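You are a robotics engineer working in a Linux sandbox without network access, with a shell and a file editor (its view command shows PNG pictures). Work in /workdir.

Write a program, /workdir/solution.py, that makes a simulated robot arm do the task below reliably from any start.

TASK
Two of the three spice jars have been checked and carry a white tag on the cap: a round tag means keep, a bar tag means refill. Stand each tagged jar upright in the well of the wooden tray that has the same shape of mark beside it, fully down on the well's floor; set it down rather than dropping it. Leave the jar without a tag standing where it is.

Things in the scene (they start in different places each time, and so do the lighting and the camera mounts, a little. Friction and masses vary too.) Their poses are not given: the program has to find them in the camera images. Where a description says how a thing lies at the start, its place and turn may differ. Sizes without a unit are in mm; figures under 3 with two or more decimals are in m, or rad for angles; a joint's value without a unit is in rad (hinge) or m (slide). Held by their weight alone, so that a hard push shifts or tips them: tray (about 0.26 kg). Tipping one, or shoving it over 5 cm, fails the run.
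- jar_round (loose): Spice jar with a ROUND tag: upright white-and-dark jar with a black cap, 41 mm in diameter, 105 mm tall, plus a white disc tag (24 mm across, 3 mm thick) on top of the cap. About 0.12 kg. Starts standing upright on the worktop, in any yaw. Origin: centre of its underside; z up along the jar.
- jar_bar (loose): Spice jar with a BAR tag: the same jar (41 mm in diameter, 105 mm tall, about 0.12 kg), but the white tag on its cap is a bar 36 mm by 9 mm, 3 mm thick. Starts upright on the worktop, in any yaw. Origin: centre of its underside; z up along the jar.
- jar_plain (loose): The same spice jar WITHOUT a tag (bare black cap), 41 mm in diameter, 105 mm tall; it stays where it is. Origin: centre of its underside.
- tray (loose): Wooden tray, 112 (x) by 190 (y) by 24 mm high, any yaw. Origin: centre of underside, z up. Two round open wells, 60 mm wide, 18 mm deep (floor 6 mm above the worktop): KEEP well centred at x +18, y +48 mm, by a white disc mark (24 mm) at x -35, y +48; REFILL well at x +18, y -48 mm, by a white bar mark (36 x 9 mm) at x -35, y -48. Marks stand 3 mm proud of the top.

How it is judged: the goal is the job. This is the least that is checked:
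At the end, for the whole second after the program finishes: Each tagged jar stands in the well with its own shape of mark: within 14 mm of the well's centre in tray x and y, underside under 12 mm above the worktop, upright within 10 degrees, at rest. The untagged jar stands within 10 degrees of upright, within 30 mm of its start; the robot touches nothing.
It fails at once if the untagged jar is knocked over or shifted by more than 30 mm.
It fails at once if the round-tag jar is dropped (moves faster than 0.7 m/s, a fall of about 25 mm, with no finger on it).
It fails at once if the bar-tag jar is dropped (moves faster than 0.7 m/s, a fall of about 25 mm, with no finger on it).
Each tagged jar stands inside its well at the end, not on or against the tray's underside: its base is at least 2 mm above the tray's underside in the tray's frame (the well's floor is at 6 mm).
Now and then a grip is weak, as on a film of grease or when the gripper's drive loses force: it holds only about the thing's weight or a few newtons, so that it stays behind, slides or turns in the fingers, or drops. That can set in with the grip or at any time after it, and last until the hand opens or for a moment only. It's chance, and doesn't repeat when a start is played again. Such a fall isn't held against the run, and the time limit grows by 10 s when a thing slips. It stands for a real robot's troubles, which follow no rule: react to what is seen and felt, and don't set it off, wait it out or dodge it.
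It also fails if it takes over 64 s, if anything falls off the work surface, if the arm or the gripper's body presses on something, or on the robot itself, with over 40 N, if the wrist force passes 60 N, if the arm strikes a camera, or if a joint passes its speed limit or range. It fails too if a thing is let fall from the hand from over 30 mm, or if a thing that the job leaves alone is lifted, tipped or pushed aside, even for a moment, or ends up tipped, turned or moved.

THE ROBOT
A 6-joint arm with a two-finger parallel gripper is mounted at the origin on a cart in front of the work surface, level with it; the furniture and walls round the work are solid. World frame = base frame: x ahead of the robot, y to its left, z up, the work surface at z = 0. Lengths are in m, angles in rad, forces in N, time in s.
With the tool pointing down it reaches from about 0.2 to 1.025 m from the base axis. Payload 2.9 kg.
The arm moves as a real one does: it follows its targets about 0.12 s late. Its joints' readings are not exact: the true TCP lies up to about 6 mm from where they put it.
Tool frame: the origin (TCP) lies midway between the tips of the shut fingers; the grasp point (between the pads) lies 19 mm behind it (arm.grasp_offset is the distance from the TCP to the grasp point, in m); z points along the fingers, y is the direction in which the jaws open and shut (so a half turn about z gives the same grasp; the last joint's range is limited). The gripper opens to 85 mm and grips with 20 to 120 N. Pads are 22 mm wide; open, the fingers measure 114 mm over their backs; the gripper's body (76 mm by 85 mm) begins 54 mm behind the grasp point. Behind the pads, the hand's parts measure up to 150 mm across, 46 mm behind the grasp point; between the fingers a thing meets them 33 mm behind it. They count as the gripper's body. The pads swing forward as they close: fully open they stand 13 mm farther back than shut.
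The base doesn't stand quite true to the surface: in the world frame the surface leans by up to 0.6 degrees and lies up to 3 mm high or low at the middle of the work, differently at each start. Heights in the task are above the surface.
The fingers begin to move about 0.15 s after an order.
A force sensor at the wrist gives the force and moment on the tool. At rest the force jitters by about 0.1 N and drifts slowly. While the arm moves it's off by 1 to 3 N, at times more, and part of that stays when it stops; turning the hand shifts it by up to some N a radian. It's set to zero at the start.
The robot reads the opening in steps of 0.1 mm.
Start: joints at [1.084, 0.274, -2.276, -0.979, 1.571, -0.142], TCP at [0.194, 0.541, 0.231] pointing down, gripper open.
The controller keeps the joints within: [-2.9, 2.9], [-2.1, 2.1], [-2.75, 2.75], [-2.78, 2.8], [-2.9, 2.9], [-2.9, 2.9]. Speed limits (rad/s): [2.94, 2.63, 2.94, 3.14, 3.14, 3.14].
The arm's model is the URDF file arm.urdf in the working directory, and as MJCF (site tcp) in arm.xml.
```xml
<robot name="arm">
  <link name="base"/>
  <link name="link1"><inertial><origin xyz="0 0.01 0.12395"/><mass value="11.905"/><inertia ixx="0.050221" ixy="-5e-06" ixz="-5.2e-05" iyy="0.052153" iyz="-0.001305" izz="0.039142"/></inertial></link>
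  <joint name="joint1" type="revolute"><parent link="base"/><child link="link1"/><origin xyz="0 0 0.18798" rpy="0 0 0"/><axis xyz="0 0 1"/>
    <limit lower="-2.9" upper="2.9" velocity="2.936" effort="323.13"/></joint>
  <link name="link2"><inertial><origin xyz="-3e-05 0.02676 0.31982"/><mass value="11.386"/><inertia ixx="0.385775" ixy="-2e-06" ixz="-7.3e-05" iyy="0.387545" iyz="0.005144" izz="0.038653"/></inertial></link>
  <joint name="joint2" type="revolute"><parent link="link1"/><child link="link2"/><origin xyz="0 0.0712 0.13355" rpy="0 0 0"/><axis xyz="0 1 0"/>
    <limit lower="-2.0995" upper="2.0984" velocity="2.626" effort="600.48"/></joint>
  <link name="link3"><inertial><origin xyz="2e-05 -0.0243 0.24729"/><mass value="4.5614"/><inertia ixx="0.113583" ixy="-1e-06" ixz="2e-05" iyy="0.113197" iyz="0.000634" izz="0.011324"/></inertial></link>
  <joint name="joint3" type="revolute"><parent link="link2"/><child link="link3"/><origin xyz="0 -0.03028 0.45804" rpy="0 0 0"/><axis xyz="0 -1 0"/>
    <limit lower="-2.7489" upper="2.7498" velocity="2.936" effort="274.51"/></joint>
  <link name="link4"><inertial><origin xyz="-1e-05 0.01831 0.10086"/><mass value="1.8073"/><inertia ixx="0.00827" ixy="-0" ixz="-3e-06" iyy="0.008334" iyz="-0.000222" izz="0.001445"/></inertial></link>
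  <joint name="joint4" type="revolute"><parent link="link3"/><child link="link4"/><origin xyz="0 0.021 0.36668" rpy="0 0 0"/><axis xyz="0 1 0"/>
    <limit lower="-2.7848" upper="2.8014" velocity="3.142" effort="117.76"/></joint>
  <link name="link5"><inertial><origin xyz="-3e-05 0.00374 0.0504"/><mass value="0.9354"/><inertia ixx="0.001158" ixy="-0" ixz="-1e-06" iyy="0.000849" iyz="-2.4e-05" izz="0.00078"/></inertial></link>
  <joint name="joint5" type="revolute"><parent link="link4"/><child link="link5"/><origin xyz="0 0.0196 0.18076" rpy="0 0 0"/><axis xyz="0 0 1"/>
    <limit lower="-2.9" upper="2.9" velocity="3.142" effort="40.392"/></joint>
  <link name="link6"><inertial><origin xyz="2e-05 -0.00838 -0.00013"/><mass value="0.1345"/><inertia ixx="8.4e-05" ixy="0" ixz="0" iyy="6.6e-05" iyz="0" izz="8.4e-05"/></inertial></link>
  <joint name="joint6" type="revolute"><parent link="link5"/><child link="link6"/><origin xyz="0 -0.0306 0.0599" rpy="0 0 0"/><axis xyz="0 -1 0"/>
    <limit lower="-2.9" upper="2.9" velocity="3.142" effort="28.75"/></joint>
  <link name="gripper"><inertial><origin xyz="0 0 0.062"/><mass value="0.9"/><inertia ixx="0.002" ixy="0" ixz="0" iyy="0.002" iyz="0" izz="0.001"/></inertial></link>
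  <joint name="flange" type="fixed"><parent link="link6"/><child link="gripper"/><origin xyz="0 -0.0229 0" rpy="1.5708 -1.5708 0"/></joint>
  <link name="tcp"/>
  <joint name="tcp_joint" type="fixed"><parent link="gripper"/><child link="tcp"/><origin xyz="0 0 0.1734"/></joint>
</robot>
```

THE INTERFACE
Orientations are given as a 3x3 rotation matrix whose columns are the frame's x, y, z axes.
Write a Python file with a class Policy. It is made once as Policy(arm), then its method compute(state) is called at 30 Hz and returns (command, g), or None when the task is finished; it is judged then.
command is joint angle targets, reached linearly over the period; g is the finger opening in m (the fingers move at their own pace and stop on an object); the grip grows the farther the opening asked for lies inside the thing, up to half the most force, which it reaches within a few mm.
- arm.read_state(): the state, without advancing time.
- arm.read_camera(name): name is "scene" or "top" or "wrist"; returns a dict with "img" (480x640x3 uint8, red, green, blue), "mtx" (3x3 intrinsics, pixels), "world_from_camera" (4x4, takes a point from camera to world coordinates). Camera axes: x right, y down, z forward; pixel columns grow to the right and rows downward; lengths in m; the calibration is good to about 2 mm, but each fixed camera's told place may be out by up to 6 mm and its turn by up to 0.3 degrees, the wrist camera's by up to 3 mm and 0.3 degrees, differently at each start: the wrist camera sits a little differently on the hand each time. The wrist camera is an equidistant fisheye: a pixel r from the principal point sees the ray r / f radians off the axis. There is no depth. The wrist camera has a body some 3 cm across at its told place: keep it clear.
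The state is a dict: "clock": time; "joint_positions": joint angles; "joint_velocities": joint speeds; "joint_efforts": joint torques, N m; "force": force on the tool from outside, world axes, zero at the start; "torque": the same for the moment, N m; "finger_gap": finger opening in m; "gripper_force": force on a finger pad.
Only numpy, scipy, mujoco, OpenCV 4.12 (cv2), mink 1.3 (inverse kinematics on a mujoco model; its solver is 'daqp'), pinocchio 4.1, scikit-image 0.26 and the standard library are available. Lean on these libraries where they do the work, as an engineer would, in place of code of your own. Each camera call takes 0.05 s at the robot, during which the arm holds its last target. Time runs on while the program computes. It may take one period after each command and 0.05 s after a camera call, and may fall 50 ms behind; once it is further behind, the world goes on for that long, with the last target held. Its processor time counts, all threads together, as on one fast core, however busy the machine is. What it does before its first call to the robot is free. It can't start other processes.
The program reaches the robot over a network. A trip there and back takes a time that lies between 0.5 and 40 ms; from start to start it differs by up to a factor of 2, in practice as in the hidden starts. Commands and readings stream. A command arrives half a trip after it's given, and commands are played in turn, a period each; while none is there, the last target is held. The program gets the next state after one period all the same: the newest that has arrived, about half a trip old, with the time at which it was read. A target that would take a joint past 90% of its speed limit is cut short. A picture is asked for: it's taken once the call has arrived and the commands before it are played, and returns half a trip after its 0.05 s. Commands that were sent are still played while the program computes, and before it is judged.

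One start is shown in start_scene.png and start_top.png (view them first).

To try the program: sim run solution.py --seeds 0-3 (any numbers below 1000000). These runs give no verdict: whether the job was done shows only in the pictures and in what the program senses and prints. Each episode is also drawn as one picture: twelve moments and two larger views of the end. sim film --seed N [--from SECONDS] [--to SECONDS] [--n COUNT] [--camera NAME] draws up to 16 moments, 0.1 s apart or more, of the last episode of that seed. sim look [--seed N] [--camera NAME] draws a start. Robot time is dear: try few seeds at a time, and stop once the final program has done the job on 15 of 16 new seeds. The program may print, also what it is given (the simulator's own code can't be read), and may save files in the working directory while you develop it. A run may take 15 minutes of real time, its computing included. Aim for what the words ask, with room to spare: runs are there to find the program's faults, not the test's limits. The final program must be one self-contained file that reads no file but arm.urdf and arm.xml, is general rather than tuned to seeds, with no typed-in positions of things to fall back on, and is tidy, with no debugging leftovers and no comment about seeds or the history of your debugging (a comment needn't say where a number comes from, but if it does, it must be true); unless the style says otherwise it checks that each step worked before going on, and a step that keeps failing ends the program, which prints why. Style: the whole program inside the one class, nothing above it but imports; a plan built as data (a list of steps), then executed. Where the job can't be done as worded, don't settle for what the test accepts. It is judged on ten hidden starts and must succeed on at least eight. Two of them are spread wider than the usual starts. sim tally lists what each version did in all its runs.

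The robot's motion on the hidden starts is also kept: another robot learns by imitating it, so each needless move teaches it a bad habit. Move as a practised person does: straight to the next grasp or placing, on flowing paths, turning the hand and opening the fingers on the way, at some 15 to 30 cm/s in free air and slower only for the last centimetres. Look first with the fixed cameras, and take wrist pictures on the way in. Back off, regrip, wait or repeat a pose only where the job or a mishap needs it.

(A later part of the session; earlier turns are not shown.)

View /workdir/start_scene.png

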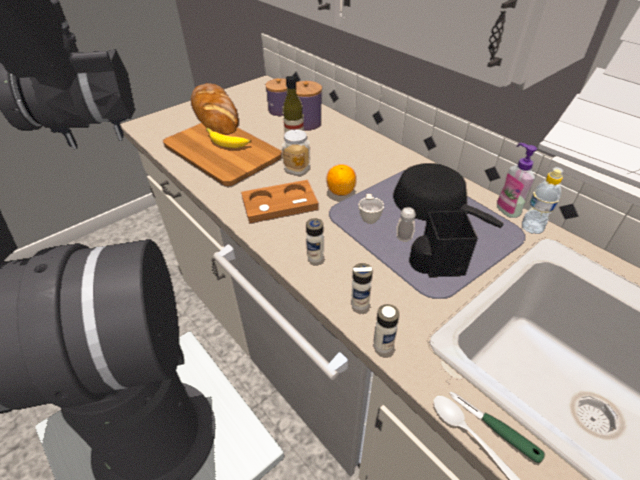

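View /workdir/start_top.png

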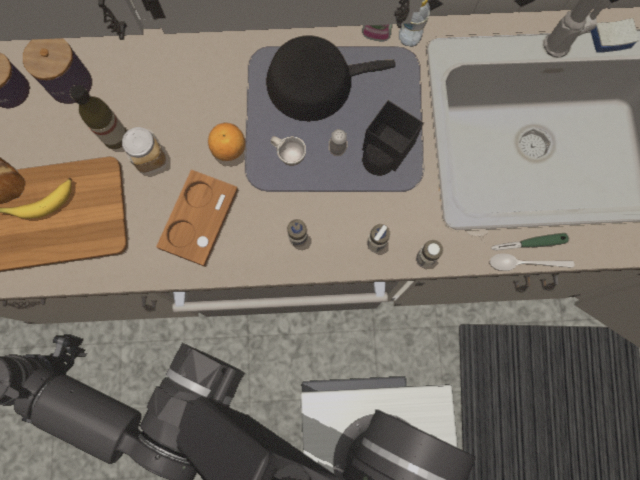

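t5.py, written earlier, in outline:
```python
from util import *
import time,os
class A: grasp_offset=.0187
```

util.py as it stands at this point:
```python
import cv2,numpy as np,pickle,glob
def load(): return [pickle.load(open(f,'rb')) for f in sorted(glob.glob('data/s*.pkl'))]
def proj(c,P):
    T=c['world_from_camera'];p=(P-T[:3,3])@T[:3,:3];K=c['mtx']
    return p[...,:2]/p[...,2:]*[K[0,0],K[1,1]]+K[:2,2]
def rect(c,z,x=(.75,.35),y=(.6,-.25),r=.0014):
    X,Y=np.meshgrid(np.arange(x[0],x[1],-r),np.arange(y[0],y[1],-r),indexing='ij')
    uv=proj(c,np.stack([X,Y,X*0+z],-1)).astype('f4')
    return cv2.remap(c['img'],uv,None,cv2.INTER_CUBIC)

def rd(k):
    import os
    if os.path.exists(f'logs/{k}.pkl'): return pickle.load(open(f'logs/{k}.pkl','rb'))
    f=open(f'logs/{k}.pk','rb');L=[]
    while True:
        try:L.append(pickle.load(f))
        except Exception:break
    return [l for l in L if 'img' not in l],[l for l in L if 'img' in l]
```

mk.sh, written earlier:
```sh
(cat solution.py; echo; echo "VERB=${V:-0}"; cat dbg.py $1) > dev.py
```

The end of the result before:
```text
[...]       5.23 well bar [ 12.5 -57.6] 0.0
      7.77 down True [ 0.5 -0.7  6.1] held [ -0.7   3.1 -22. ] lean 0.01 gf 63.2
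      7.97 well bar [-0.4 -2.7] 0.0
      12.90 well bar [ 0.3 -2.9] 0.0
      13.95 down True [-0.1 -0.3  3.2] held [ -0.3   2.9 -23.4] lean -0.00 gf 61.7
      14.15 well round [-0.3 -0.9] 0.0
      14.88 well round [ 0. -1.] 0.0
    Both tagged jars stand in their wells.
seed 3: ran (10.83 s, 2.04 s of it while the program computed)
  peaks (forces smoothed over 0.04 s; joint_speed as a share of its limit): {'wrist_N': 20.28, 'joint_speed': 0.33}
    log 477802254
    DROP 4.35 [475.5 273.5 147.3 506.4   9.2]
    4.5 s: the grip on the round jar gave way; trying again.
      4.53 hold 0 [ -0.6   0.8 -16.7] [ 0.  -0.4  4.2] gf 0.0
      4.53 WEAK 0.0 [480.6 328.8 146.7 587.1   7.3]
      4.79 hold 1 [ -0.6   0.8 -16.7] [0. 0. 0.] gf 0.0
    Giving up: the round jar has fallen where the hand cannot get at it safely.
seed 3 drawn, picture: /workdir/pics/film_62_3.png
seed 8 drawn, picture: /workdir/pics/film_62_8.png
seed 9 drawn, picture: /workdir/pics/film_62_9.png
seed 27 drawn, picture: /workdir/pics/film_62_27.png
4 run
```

```bash
cd /workdir; md5sum solution.py; sim run solution.py --seeds 100-107 | grep -v printed
```

```text
3849f8e7de55ef03bdb5b663c94c042a  solution.py
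seed 100: ran (17.43 s, 0.35 s of it while the program computed)
  peaks (forces smoothed over 0.04 s; joint_speed as a share of its limit): {'wrist_N': 20.89, 'joint_speed': 0.41}
    Both tagged jars stand in their wells.
seed 101: ran (14.53 s, 0.41 s of it while the program computed)
  peaks (forces smoothed over 0.04 s; joint_speed as a share of its limit): {'wrist_N': 28.55, 'joint_speed': 0.44}
    Both tagged jars stand in their wells.
seed 102: ran (15.82 s, 0.45 s of it while the program computed)
  peaks (forces smoothed over 0.04 s; joint_speed as a share of its limit): {'wrist_N': 24.96, 'joint_speed': 0.57}
    Both tagged jars stand in their wells.
seed 103: ran (16.02 s, 0.43 s of it while the program computed)
  peaks (forces smoothed over 0.04 s; joint_speed as a share of its limit): {'wrist_N': 29.71, 'joint_speed': 0.54}
    Both tagged jars stand in their wells.
seed 104: ran (14.74 s, 0.42 s of it while the program computed)
  peaks (forces smoothed over 0.04 s; joint_speed as a share of its limit): {'wrist_N': 20.74, 'joint_speed': 0.41}
    Both tagged jars stand in their wells.
seed 105: ran (14.59 s, 0.4 s of it while the program computed)
  peaks (forces smoothed over 0.04 s; joint_speed as a share of its limit): {'wrist_N': 25.95, 'joint_speed': 0.5}
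    Both tagged jars stand in their wells.
seed 106: ran (15.17 s, 0.43 s of it while the program computed)
  peaks (forces smoothed over 0.04 s; joint_speed as a share of its limit): {'wrist_N': 32.6, 'joint_speed': 0.6}
    Both tagged jars stand in their wells.
seed 107: ran (16.05 s, 0.37 s of it while the program computed)
  peaks (forces smoothed over 0.04 s; joint_speed as a share of its limit): {'wrist_N': 22.54, 'joint_speed': 0.39}
    Both tagged jars stand in their wells.
seed 100 drawn, picture: /workdir/pics/film_70_100.png
seed 101 drawn, picture: /workdir/pics/film_70_101.png
seed 102 drawn, picture: /workdir/pics/film_70_102.png
seed 103 drawn, picture: /workdir/pics/film_70_103.png
seed 104 drawn, picture: /workdir/pics/film_70_104.png
seed 105 drawn, picture: /workdir/pics/film_70_105.png
seed 106 drawn, picture: /workdir/pics/film_70_106.png
seed 107 drawn, picture: /workdir/pics/film_70_107.png
8 run
```

```bash
cd /workdir; sim run solution.py --seeds 108-115 | grep -v printed; cat > ends.py <<'E'
import cv2,numpy as np,glob,sys,os
R=[]
for s in range(int(sys.argv[1]),int(sys.argv[2])+1):
    f=max(glob.glob(f'pics/film_*_{s}.png'),key=os.path.getmtime);im=cv2.imread(f)
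    R.append(cv2.putText(np.hstack([im[675:1050,100:520],im[720:1095,620:1140]]),str(s),(5,370),0,1,(0,0,255),2))
cv2.imwrite(sys.argv[3],np.vstack([np.hstack(R[i:i+2]) for i in range(0,len(R),2)]))
E
python ends.py 100 107 pics/a.png; python ends.py 108 115 pics/c.png
```

View /workdir/pics/a.png

View /workdir/pics/c.png

```text
seed 108: ran (15.66 s, 0.34 s of it while the program computed)
  peaks (forces smoothed over 0.04 s; joint_speed as a share of its limit): {'wrist_N': 23.02, 'joint_speed': 0.59}
    Both tagged jars stand in their wells.
seed 109: ran (15.86 s, 0.62 s of it while the program computed)
  peaks (forces smoothed over 0.04 s; joint_speed as a share of its limit): {'wrist_N': 25.22, 'joint_speed': 0.5}
    Both tagged jars stand in their wells.
seed 110: ran (14.14 s, 0.5 s of it while the program computed)
  peaks (forces smoothed over 0.04 s; joint_speed as a share of its limit): {'wrist_N': 19.86, 'joint_speed': 0.41}
    Both tagged jars stand in their wells.
seed 111: ran (14.4 s, 0.31 s of it while the program computed)
  peaks (forces smoothed over 0.04 s; joint_speed as a share of its limit): {'wrist_N': 25.64, 'joint_speed': 0.53}
    Both tagged jars stand in their wells.
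seed 112: ran (13.27 s, 0.36 s of it while the program computed)
  peaks (forces smoothed over 0.04 s; joint_speed as a share of its limit): {'wrist_N': 36.87, 'joint_speed': 0.41}
    Both tagged jars stand in their wells.
seed 113: ran (15.53 s, 0.42 s of it while the program computed)
  peaks (forces smoothed over 0.04 s; joint_speed as a share of its limit): {'wrist_N': 22.06, 'joint_speed': 0.52}
    Both tagged jars stand in their wells.
seed 114: ran (17.07 s, 0.6 s of it while the program computed)
  peaks (forces smoothed over 0.04 s; joint_speed as a share of its limit): {'wrist_N': 22.92, 'joint_speed': 0.45}
    Both tagged jars stand in their wells.
seed 115: ran (14.97 s, 0.37 s of it while the program computed)
  peaks (forces smoothed over 0.04 s; joint_speed as a share of its limit): {'wrist_N': 22.92, 'joint_speed': 0.4}
    Both tagged jars stand in their wells.
seed 108 drawn, picture: /workdir/pics/film_78_108.png
seed 109 drawn, picture: /workdir/pics/film_78_109.png
seed 110 drawn, picture: /workdir/pics/film_78_110.png
seed 111 drawn, picture: /workdir/pics/film_78_111.png
seed 112 drawn, picture: /workdir/pics/film_78_112.png
seed 113 drawn, picture: /workdir/pics/film_78_113.png
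seed 114 drawn, picture: /workdir/pics/film_78_114.png
seed 115 drawn, picture: /workdir/pics/film_78_115.png
8 run
```

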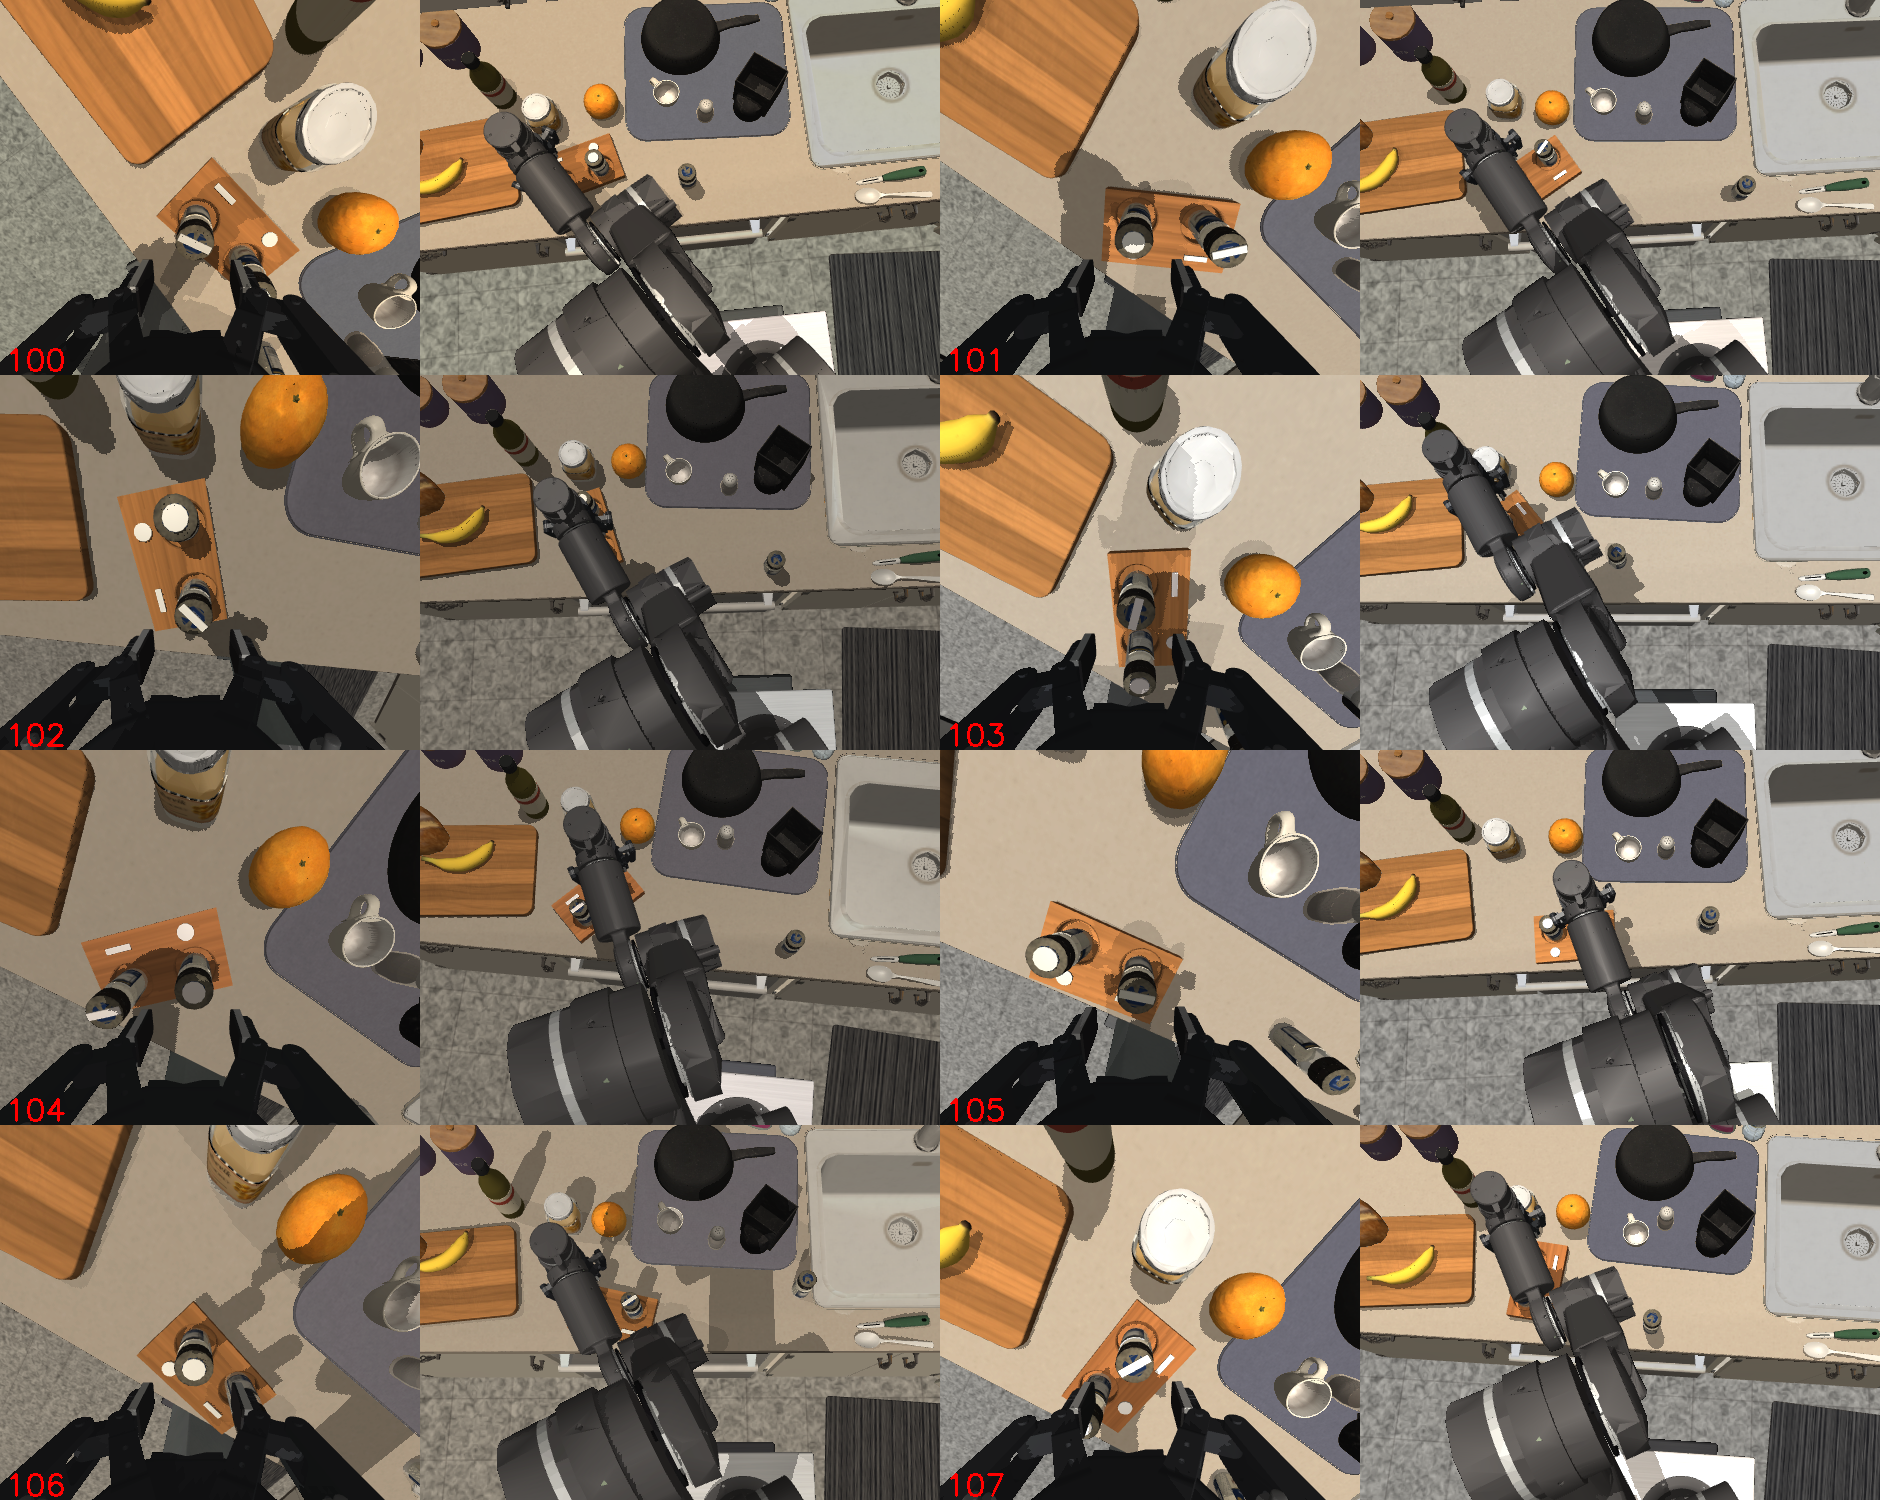

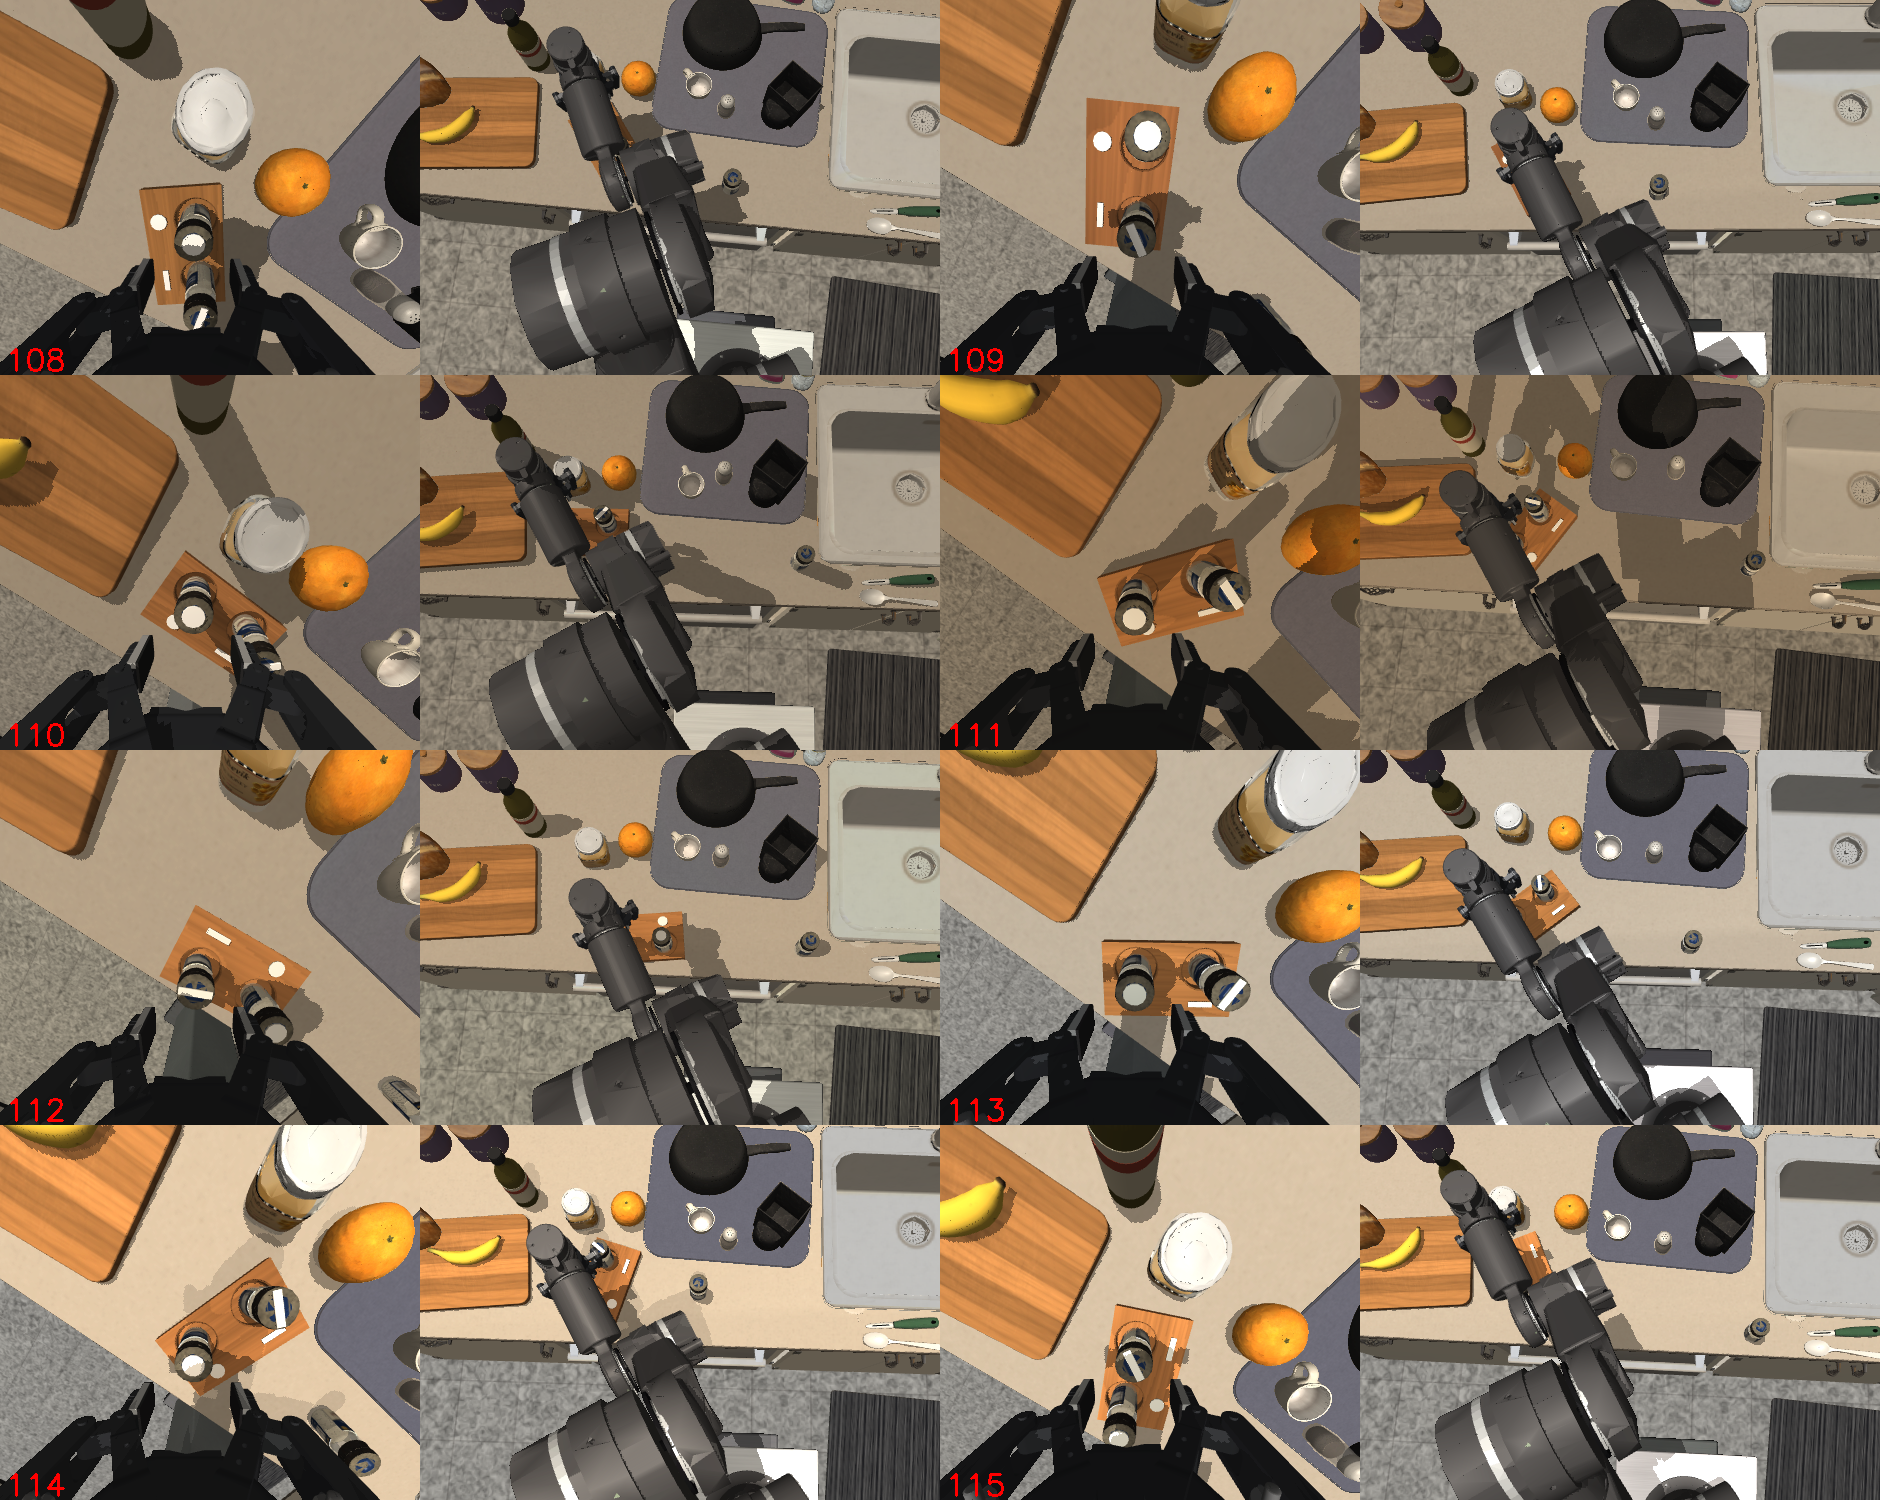

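```bash
cd /workdir; for m in 0 1; do cat > slack.py <<E
_Q = Policy
class Policy(_Q):
    """test only: slackens the fingers until the program opens them"""
    phase=0
    def compute(s, st):
        r=super().compute(st)
        if r is None: return r
        if s.phase==0 and s.held is not None:
            if not hasattr(s,'p0'): s.p0=s._hand_pose(); s.t0=st['clock']
            if (np.linalg.norm((s._hand_pose()-s.p0)[:2])>.04 if $m else st['clock']>s.t0+.12): s.phase=1; print('SLACK',st['clock'])
        if s.phase==1:
            if r[1]>.05: s.phase=2
            else: return r[0],(.0406 if $m else .0410)
        return r
E
sh mk.sh slack.py; sim run dev.py --seeds $((120+2*m))-$((121+2*m)) | grep -v -E 'printed|drawn'; done
cat > t9.py <<'E'
from t5 import *
fs=sorted(glob.glob('logs/*.pk'),key=os.path.getmtime)
for f in fs[-34:]:
    log,V=rd(os.path.basename(f).split('.')[0])
    if len(V)<8 or any(v['name']=='top' for v in V[3:]):continue
    p=mk(V,log[0]['joint_positions']);j=p.jars['plain'];best=9;bj=9
    for l in log:
        h=l['hand'];R=p._rotation(*h[3:]);S=p.HAND_SPHERES.copy();S[:4 if 0 else 6,1]+=np.sign(S[:6,1])*(l['finger_gap']-.06)/2*np.tile([1,1,.4],2)
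        P=h[:3]+S[:,:3]@R.T
        best=min(best,(np.hypot(np.maximum(np.linalg.norm(P[:,:2]-j[:2],axis=1)-.0205,0),np.maximum(P[:,2]-.105,0))-S[:,3]).min())
        if l['gripper_force']>10:bj=min(bj,np.hypot(max(np.linalg.norm(h[:2]-j[:2])-.041,0),max(h[2]-.087-.105,0)))
    print('hand %.0f jar %.0f'%(best*1000,bj*1000),end=' | ')
E
python t9.py
```

```text
seed 120: ran (15.32 s, 0.45 s of it while the program computed)
  peaks (forces smoothed over 0.04 s; joint_speed as a share of its limit): {'wrist_N': 24.49, 'joint_speed': 0.41}
    log 877428999
    SLACK 3.8417
    4.0 s: the grip on the bar jar gave way; trying again.
      4.01 down False [-0.8 -0.3  0.3] held [ -0.4  -0.4 -21. ] lean -0.00 gf 12.1
      4.38 well bar [ -62.8 -159.8] 0.0
      6.97 down True [-0.1  0.3 -2.9] held [  0.1  -0.3 -21.7] lean -0.00 gf 62.1
      7.17 well bar [3.5 1.8] 0.0
      11.57 well bar None 0.0
      11.85 well bar None 0.0
      12.13 well bar [-2.3  2.8] 0.0
      13.02 down True [-0.3 -0.1 -1.5] held [ -0.4  -0.3 -21.4] lean -0.03 gf 63.7
      13.22 well round [3.1 1.6] 0.0
      13.97 well round [1.  0.3] 0.0
    Both tagged jars stand in their wells.
seed 121: ran (22.46 s, 0.6 s of it while the program computed)
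  peaks (forces smoothed over 0.04 s; joint_speed as a share of its limit): {'wrist_N': 21.78, 'joint_speed': 0.55}
    log 877337224
    SLACK 3.9917
    4.2 s: the grip on the bar jar gave way; trying again.
      4.16 down False [-1.  -3.2  0.2] held [ -0.1   2.9 -21.2] lean -0.00 gf 11.8
      8.05 well bar [-130.9 -259.7] 0.0
      11.79 hold 1 [  0.2   0.  -23. ] [0. 0. 0.] gf 60.4
      13.87 down True [ 0.7 -0.2 -0.4] held [  0.2   4.1 -23. ] lean -0.03 gf 63.2
      14.07 well bar [ 2.9 -0.3] 0.0
      18.78 well bar [0.6 1.7] 0.0
      20.19 down True [-0.   0.5  1.2] held [  0.4   2.9 -23.5] lean -0.00 gf 62.1
      20.39 well round [1.3 1. ] 0.0
      21.11 well round [1.  0.8] 0.0
    Both tagged jars stand in their wells.
2 run
seed 122: ran (17.46 s, 0.21 s of it while the program computed)
  peaks (forces smoothed over 0.04 s; joint_speed as a share of its limit): {'wrist_N': 34.56, 'joint_speed': 0.4}
    log 945076934
    SLACK 4.45
      4.67 WEAK 17.4 [517.6 161.7 145.7 285.4   6.1]
    4.7 s: the grip on the round jar gave way; trying again.
      5.96 down False [-0.5  0.2  1.9] held [ -0.4   1.5 -21.2] lean -0.00 gf 4.4
      6.28 well round [-25.3 -72.9] 0.0
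      6.97 WEAK 25.9 [514.7 200.9  85.5 353.9  -2.4]
    7.0 s: the grip on the round jar gave way; trying again.
      7.00 down False [-0.5 -1.2  0.7] held [  0.5   1.7 -20.6] lean -0.00 gf 11.9
      7.40 well round [-25.9 -74.6] 0.0
      9.47 down True [-0.2  0.3  1.8] held [ -0.3   1.6 -19.9] lean -0.01 gf 61.9
      9.68 well round [-0.2  0.1] 0.0
      14.00 well round [-1.1  0.5] 0.0
      15.19 down True [0.5 0.6 1.2] held [  0.2   1.6 -22.8] lean -0.00 gf 62.6
      15.39 well bar [1.8 1.6] 0.0
      16.11 well bar [0.6 0.8] 0.0
    Both tagged jars stand in their wells.
seed 123: ran (16.9 s, 0.23 s of it while the program computed)
  peaks (forces smoothed over 0.04 s; joint_speed as a share of its limit): {'wrist_N': 26.06, 'joint_speed': 0.55}
    log 944862584
    SLACK 4.8333
      5.00 WEAK 17.2 [457.1  48.6 199.7  77.4 -56.7]
    5.1 s: the grip on the round jar gave way; trying again.
      6.84 down False [ 0.3 -0.2  1.8] held [ -0.5   0.6 -20.7] lean -0.05 gf 4.2
      7.16 well round [ -77.6 -211.3] 0.0
      10.03 down True [0. 0. 1.] held [ -0.3   0.7 -20.6] lean -0.05 gf 62.2
      10.22 well round [1.  0.5] 0.0
      12.93 well round None 0.0
      13.21 well round None 0.0
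      13.49 well round [0.6 0.7] 0.0
      14.62 down True [ 0.4  0.3 -0.5] held [ -0.7   0.6 -22.6] lean -0.00 gf 63.3
      14.82 well bar [2.2 1.2] 0.0
      15.55 well bar [2.1 1.1] 0.0
    Both tagged jars stand in their wells.
2 run
hand 43 jar 24 | hand 25 jar 28 | hand 55 jar 84 | hand 24 jar 24 | hand 40 jar 23 | hand 47 jar 29 | hand 110 jar 151 | hand 25 jar 27 | hand 17 jar 29 | hand 23 jar 21 | hand 43 jar 28 | hand 25 jar 30 | hand 14 jar 23 | hand 21 jar 24 | hand 25 jar 30 | hand 14 jar 23 | hand 63 jar 109 | hand 24 jar 22 | hand 61 jar 86 |
```

```bash
cd /workdir; md5sum solution.py; grep -n -i 'seed\|dbg\|print(' solution.py; sim tally | tail -40; mkdir -p dev && mv t?.py v1.py p_see.py util.py lv.py ends.py grab.py gtest.py drop.py force.py slack.py dbg.py dev.py mk.sh logs data dev/; rm -rf __pycache__; ls
```

```text
3849f8e7de55ef03bdb5b663c94c042a  solution.py
132:                print(f"Giving up: {reason}.")
139:                    print(f"Giving up after {self.TRIES} failed tries: {mishap}.")
141:                print(f"{self.state['clock']:.1f} s: {mishap}; trying again.")
143:        print("Both tagged jars stand in their wells.")
versions 1-4: 22 runs
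version 5, dev.py: 4 runs, on seeds 5,7-9; peak wrist force 23 N, highest fall 1544 mm, largest shift of a thing to be left alone 0 mm
version 6, dev.py: 8 runs, on seeds 10-17; peak wrist force 73 N, highest fall 0 mm, largest shift of a thing to be left alone 1 mm
version 7, dev.py: 2 runs, on seeds 11,17; peak wrist force 61 N, highest fall 0 mm, largest shift of a thing to be left alone 0 mm
version 8, dev.py: 2 runs, on seeds 0-1; peak wrist force 26 N, highest fall 0 mm, largest shift of a thing to be left alone 0 mm
version 9, dev.py: 4 runs, on seeds 11,13-15; peak wrist force 33 N, highest fall 0 mm, largest shift of a thing to be left alone 1 mm
version 10, dev.py: 8 runs, on seeds 20-27; peak wrist force 33 N, highest fall 0 mm, largest shift of a thing to be left alone 1 mm
version 11, dev.py: 4 runs, on seeds 8-9,22,25; peak wrist force 72 N, highest fall 101 mm, largest shift of a thing to be left alone 0 mm
version 12, dev.py: 4 runs, on seeds 8-9,22,25; peak wrist force 28 N, highest fall 124 mm, largest shift of a thing to be left alone 15 mm
version 13, dev.py: 4 runs, on seeds 3,8-9,27; peak wrist force 32 N, highest fall 38 mm, largest shift of a thing to be left alone 4 mm
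version 14, solution.py as it stands: 16 runs, on seeds 100-115; peak wrist force 37 N, highest fall 0 mm, largest shift of a thing to be left alone 1 mm
version 15, dev.py: 2 runs, on seeds 120-121; peak wrist force 24 N, highest fall 0 mm, largest shift of a thing to be left alone 0 mm
version 16, dev.py: 2 runs, on seeds 122-123; peak wrist force 35 N, highest fall 0 mm, largest shift of a thing to be left alone 1 mm
arm.urdf
arm.xml
dev
pics
solution.py
start_scene.png
start_top.png
```

```bash
cd /workdir; sim tally solution.py; cd dev; cat > t10.py <<'E'
from util import *
import os
for k in (945076934,944862584,877428999):
    log,V=rd(k);F=np.array([l['force'] for l in log]);gf=np.array([l['gripper_force'] for l in log]);H=np.array([l['hand'] for l in log])
    d=np.linalg.norm(F[1:]-F[:-1],axis=1);free=(H[1:,2]>.102)
    print(k,'largest force step in free air %.1f N'%d[free].max(),'largest sideways force %.1f N'%np.linalg.norm(F[:,:2],axis=1).max())
E
python t10.py; cd ..; python - <<'E'
import cv2,numpy as np,glob,subprocess
for s in (112,106,103,101):
    o=[]
    for t in (0,12.5):
        r=subprocess.run(f'sim film --seed {s} --from {t} --to {t+.1} --n 1 --camera top',shell=True,capture_output=True,text=True).stdout.split()[-1];o.append(cv2.imread(r))
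    print(o[0].shape)
    cv2.imwrite(f'pics/diff{s}.png',np.hstack([o[1],np.clip(cv2.absdiff(*o).astype(int)*5,0,255).astype('u1')]))
a=[cv2.imread(f'pics/diff{s}.png') for s in (112,106,103,101)];cv2.imwrite('pics/a.png',np.vstack(a))
E
```

View /workdir/pics/a.png

```text
versions 1-4: 22 runs
version 5, dev.py: 4 runs, on seeds 5,7-9; peak wrist force 23 N, highest fall 1544 mm, largest shift of a thing to be left alone 0 mm
version 6, dev.py: 8 runs, on seeds 10-17; peak wrist force 73 N, highest fall 0 mm, largest shift of a thing to be left alone 1 mm
version 7, dev.py: 2 runs, on seeds 11,17; peak wrist force 61 N, highest fall 0 mm, largest shift of a thing to be left alone 0 mm
version 8, dev.py: 2 runs, on seeds 0-1; peak wrist force 26 N, highest fall 0 mm, largest shift of a thing to be left alone 0 mm
version 9, dev.py: 4 runs, on seeds 11,13-15; peak wrist force 33 N, highest fall 0 mm, largest shift of a thing to be left alone 1 mm
version 10, dev.py: 8 runs, on seeds 20-27; peak wrist force 33 N, highest fall 0 mm, largest shift of a thing to be left alone 1 mm
version 11, dev.py: 4 runs, on seeds 8-9,22,25; peak wrist force 72 N, highest fall 101 mm, largest shift of a thing to be left alone 0 mm
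version 12, dev.py: 4 runs, on seeds 8-9,22,25; peak wrist force 28 N, highest fall 124 mm, largest shift of a thing to be left alone 15 mm
version 13, dev.py: 4 runs, on seeds 3,8-9,27; peak wrist force 32 N, highest fall 38 mm, largest shift of a thing to be left alone 4 mm
version 14, solution.py as it stands: 16 runs, on seeds 100-115; peak wrist force 37 N, highest fall 0 mm, largest shift of a thing to be left alone 1 mm
version 15, dev.py: 2 runs, on seeds 120-121; peak wrist force 24 N, highest fall 0 mm, largest shift of a thing to be left alone 0 mm
version 16, dev.py: 2 runs, on seeds 122-123; peak wrist force 35 N, highest fall 0 mm, largest shift of a thing to be left alone 1 mm
945076934 largest force step in free air 4.4 N largest sideways force 7.1 N
944862584 largest force step in free air 3.8 N largest sideways force 5.7 N
877428999 largest force step in free air 4.5 N largest sideways force 6.9 N
(450, 1200, 3)
(450, 1200, 3)
(450, 1200, 3)
(450, 1200, 3)
```

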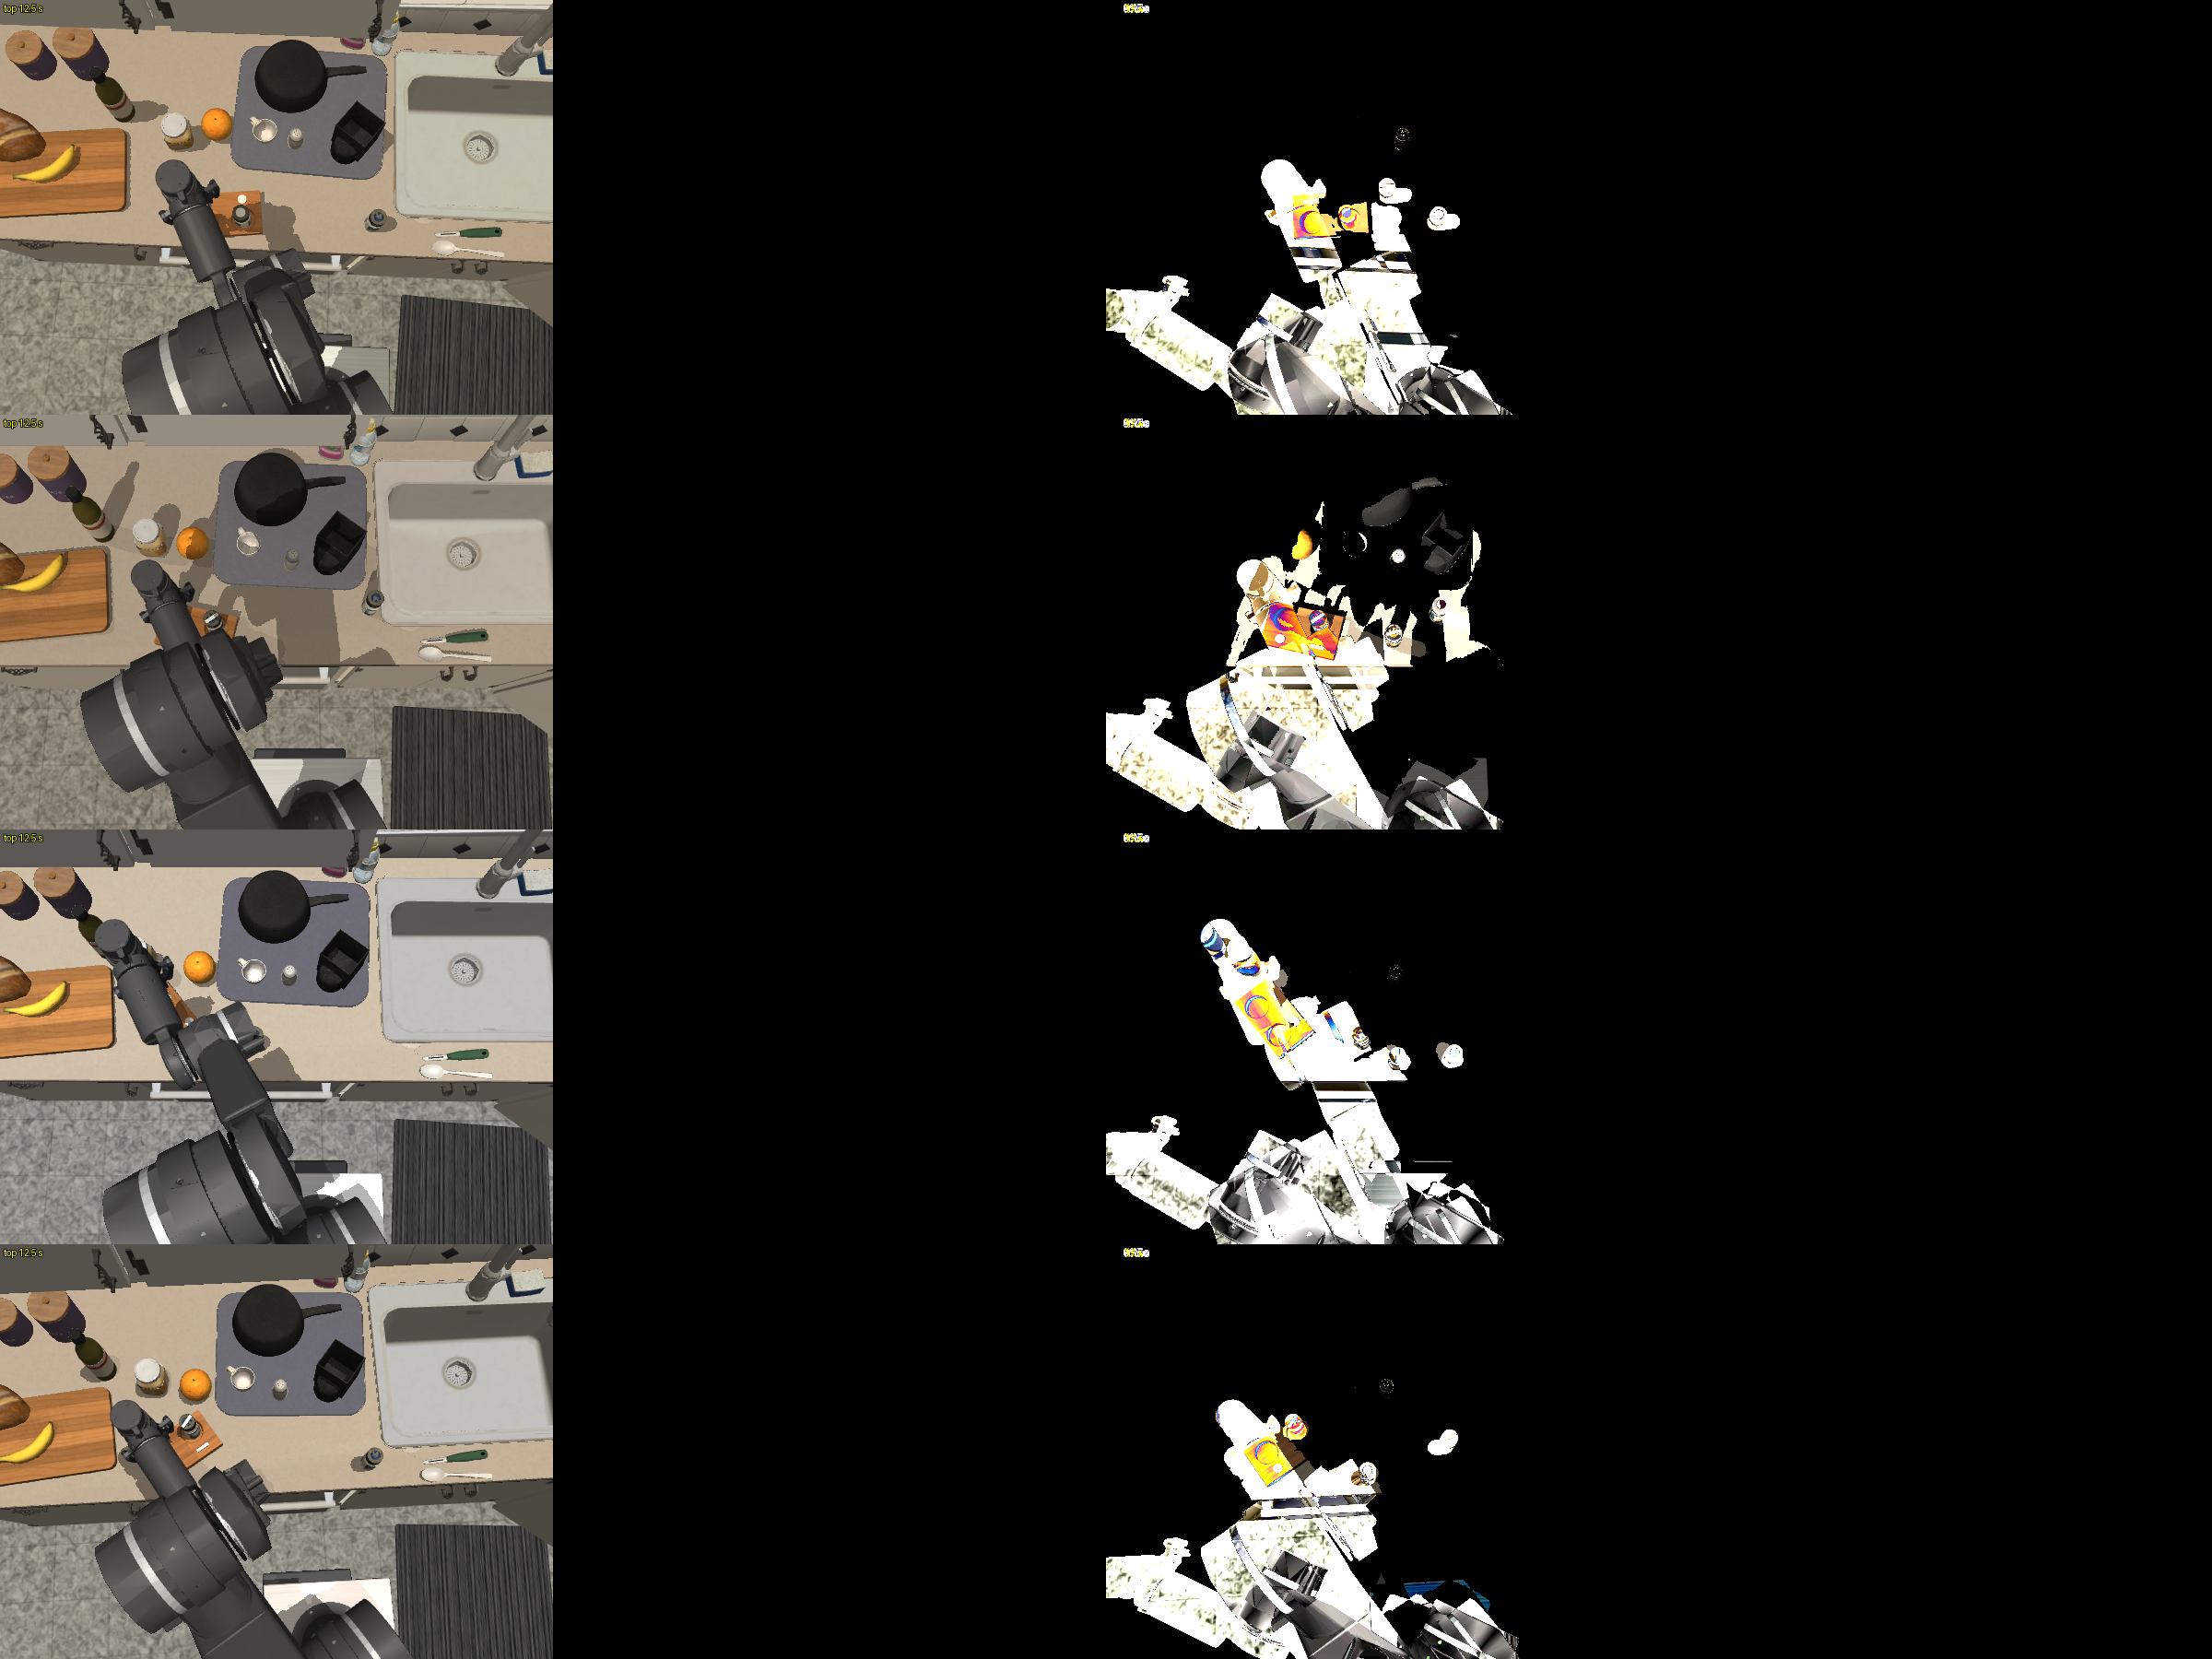

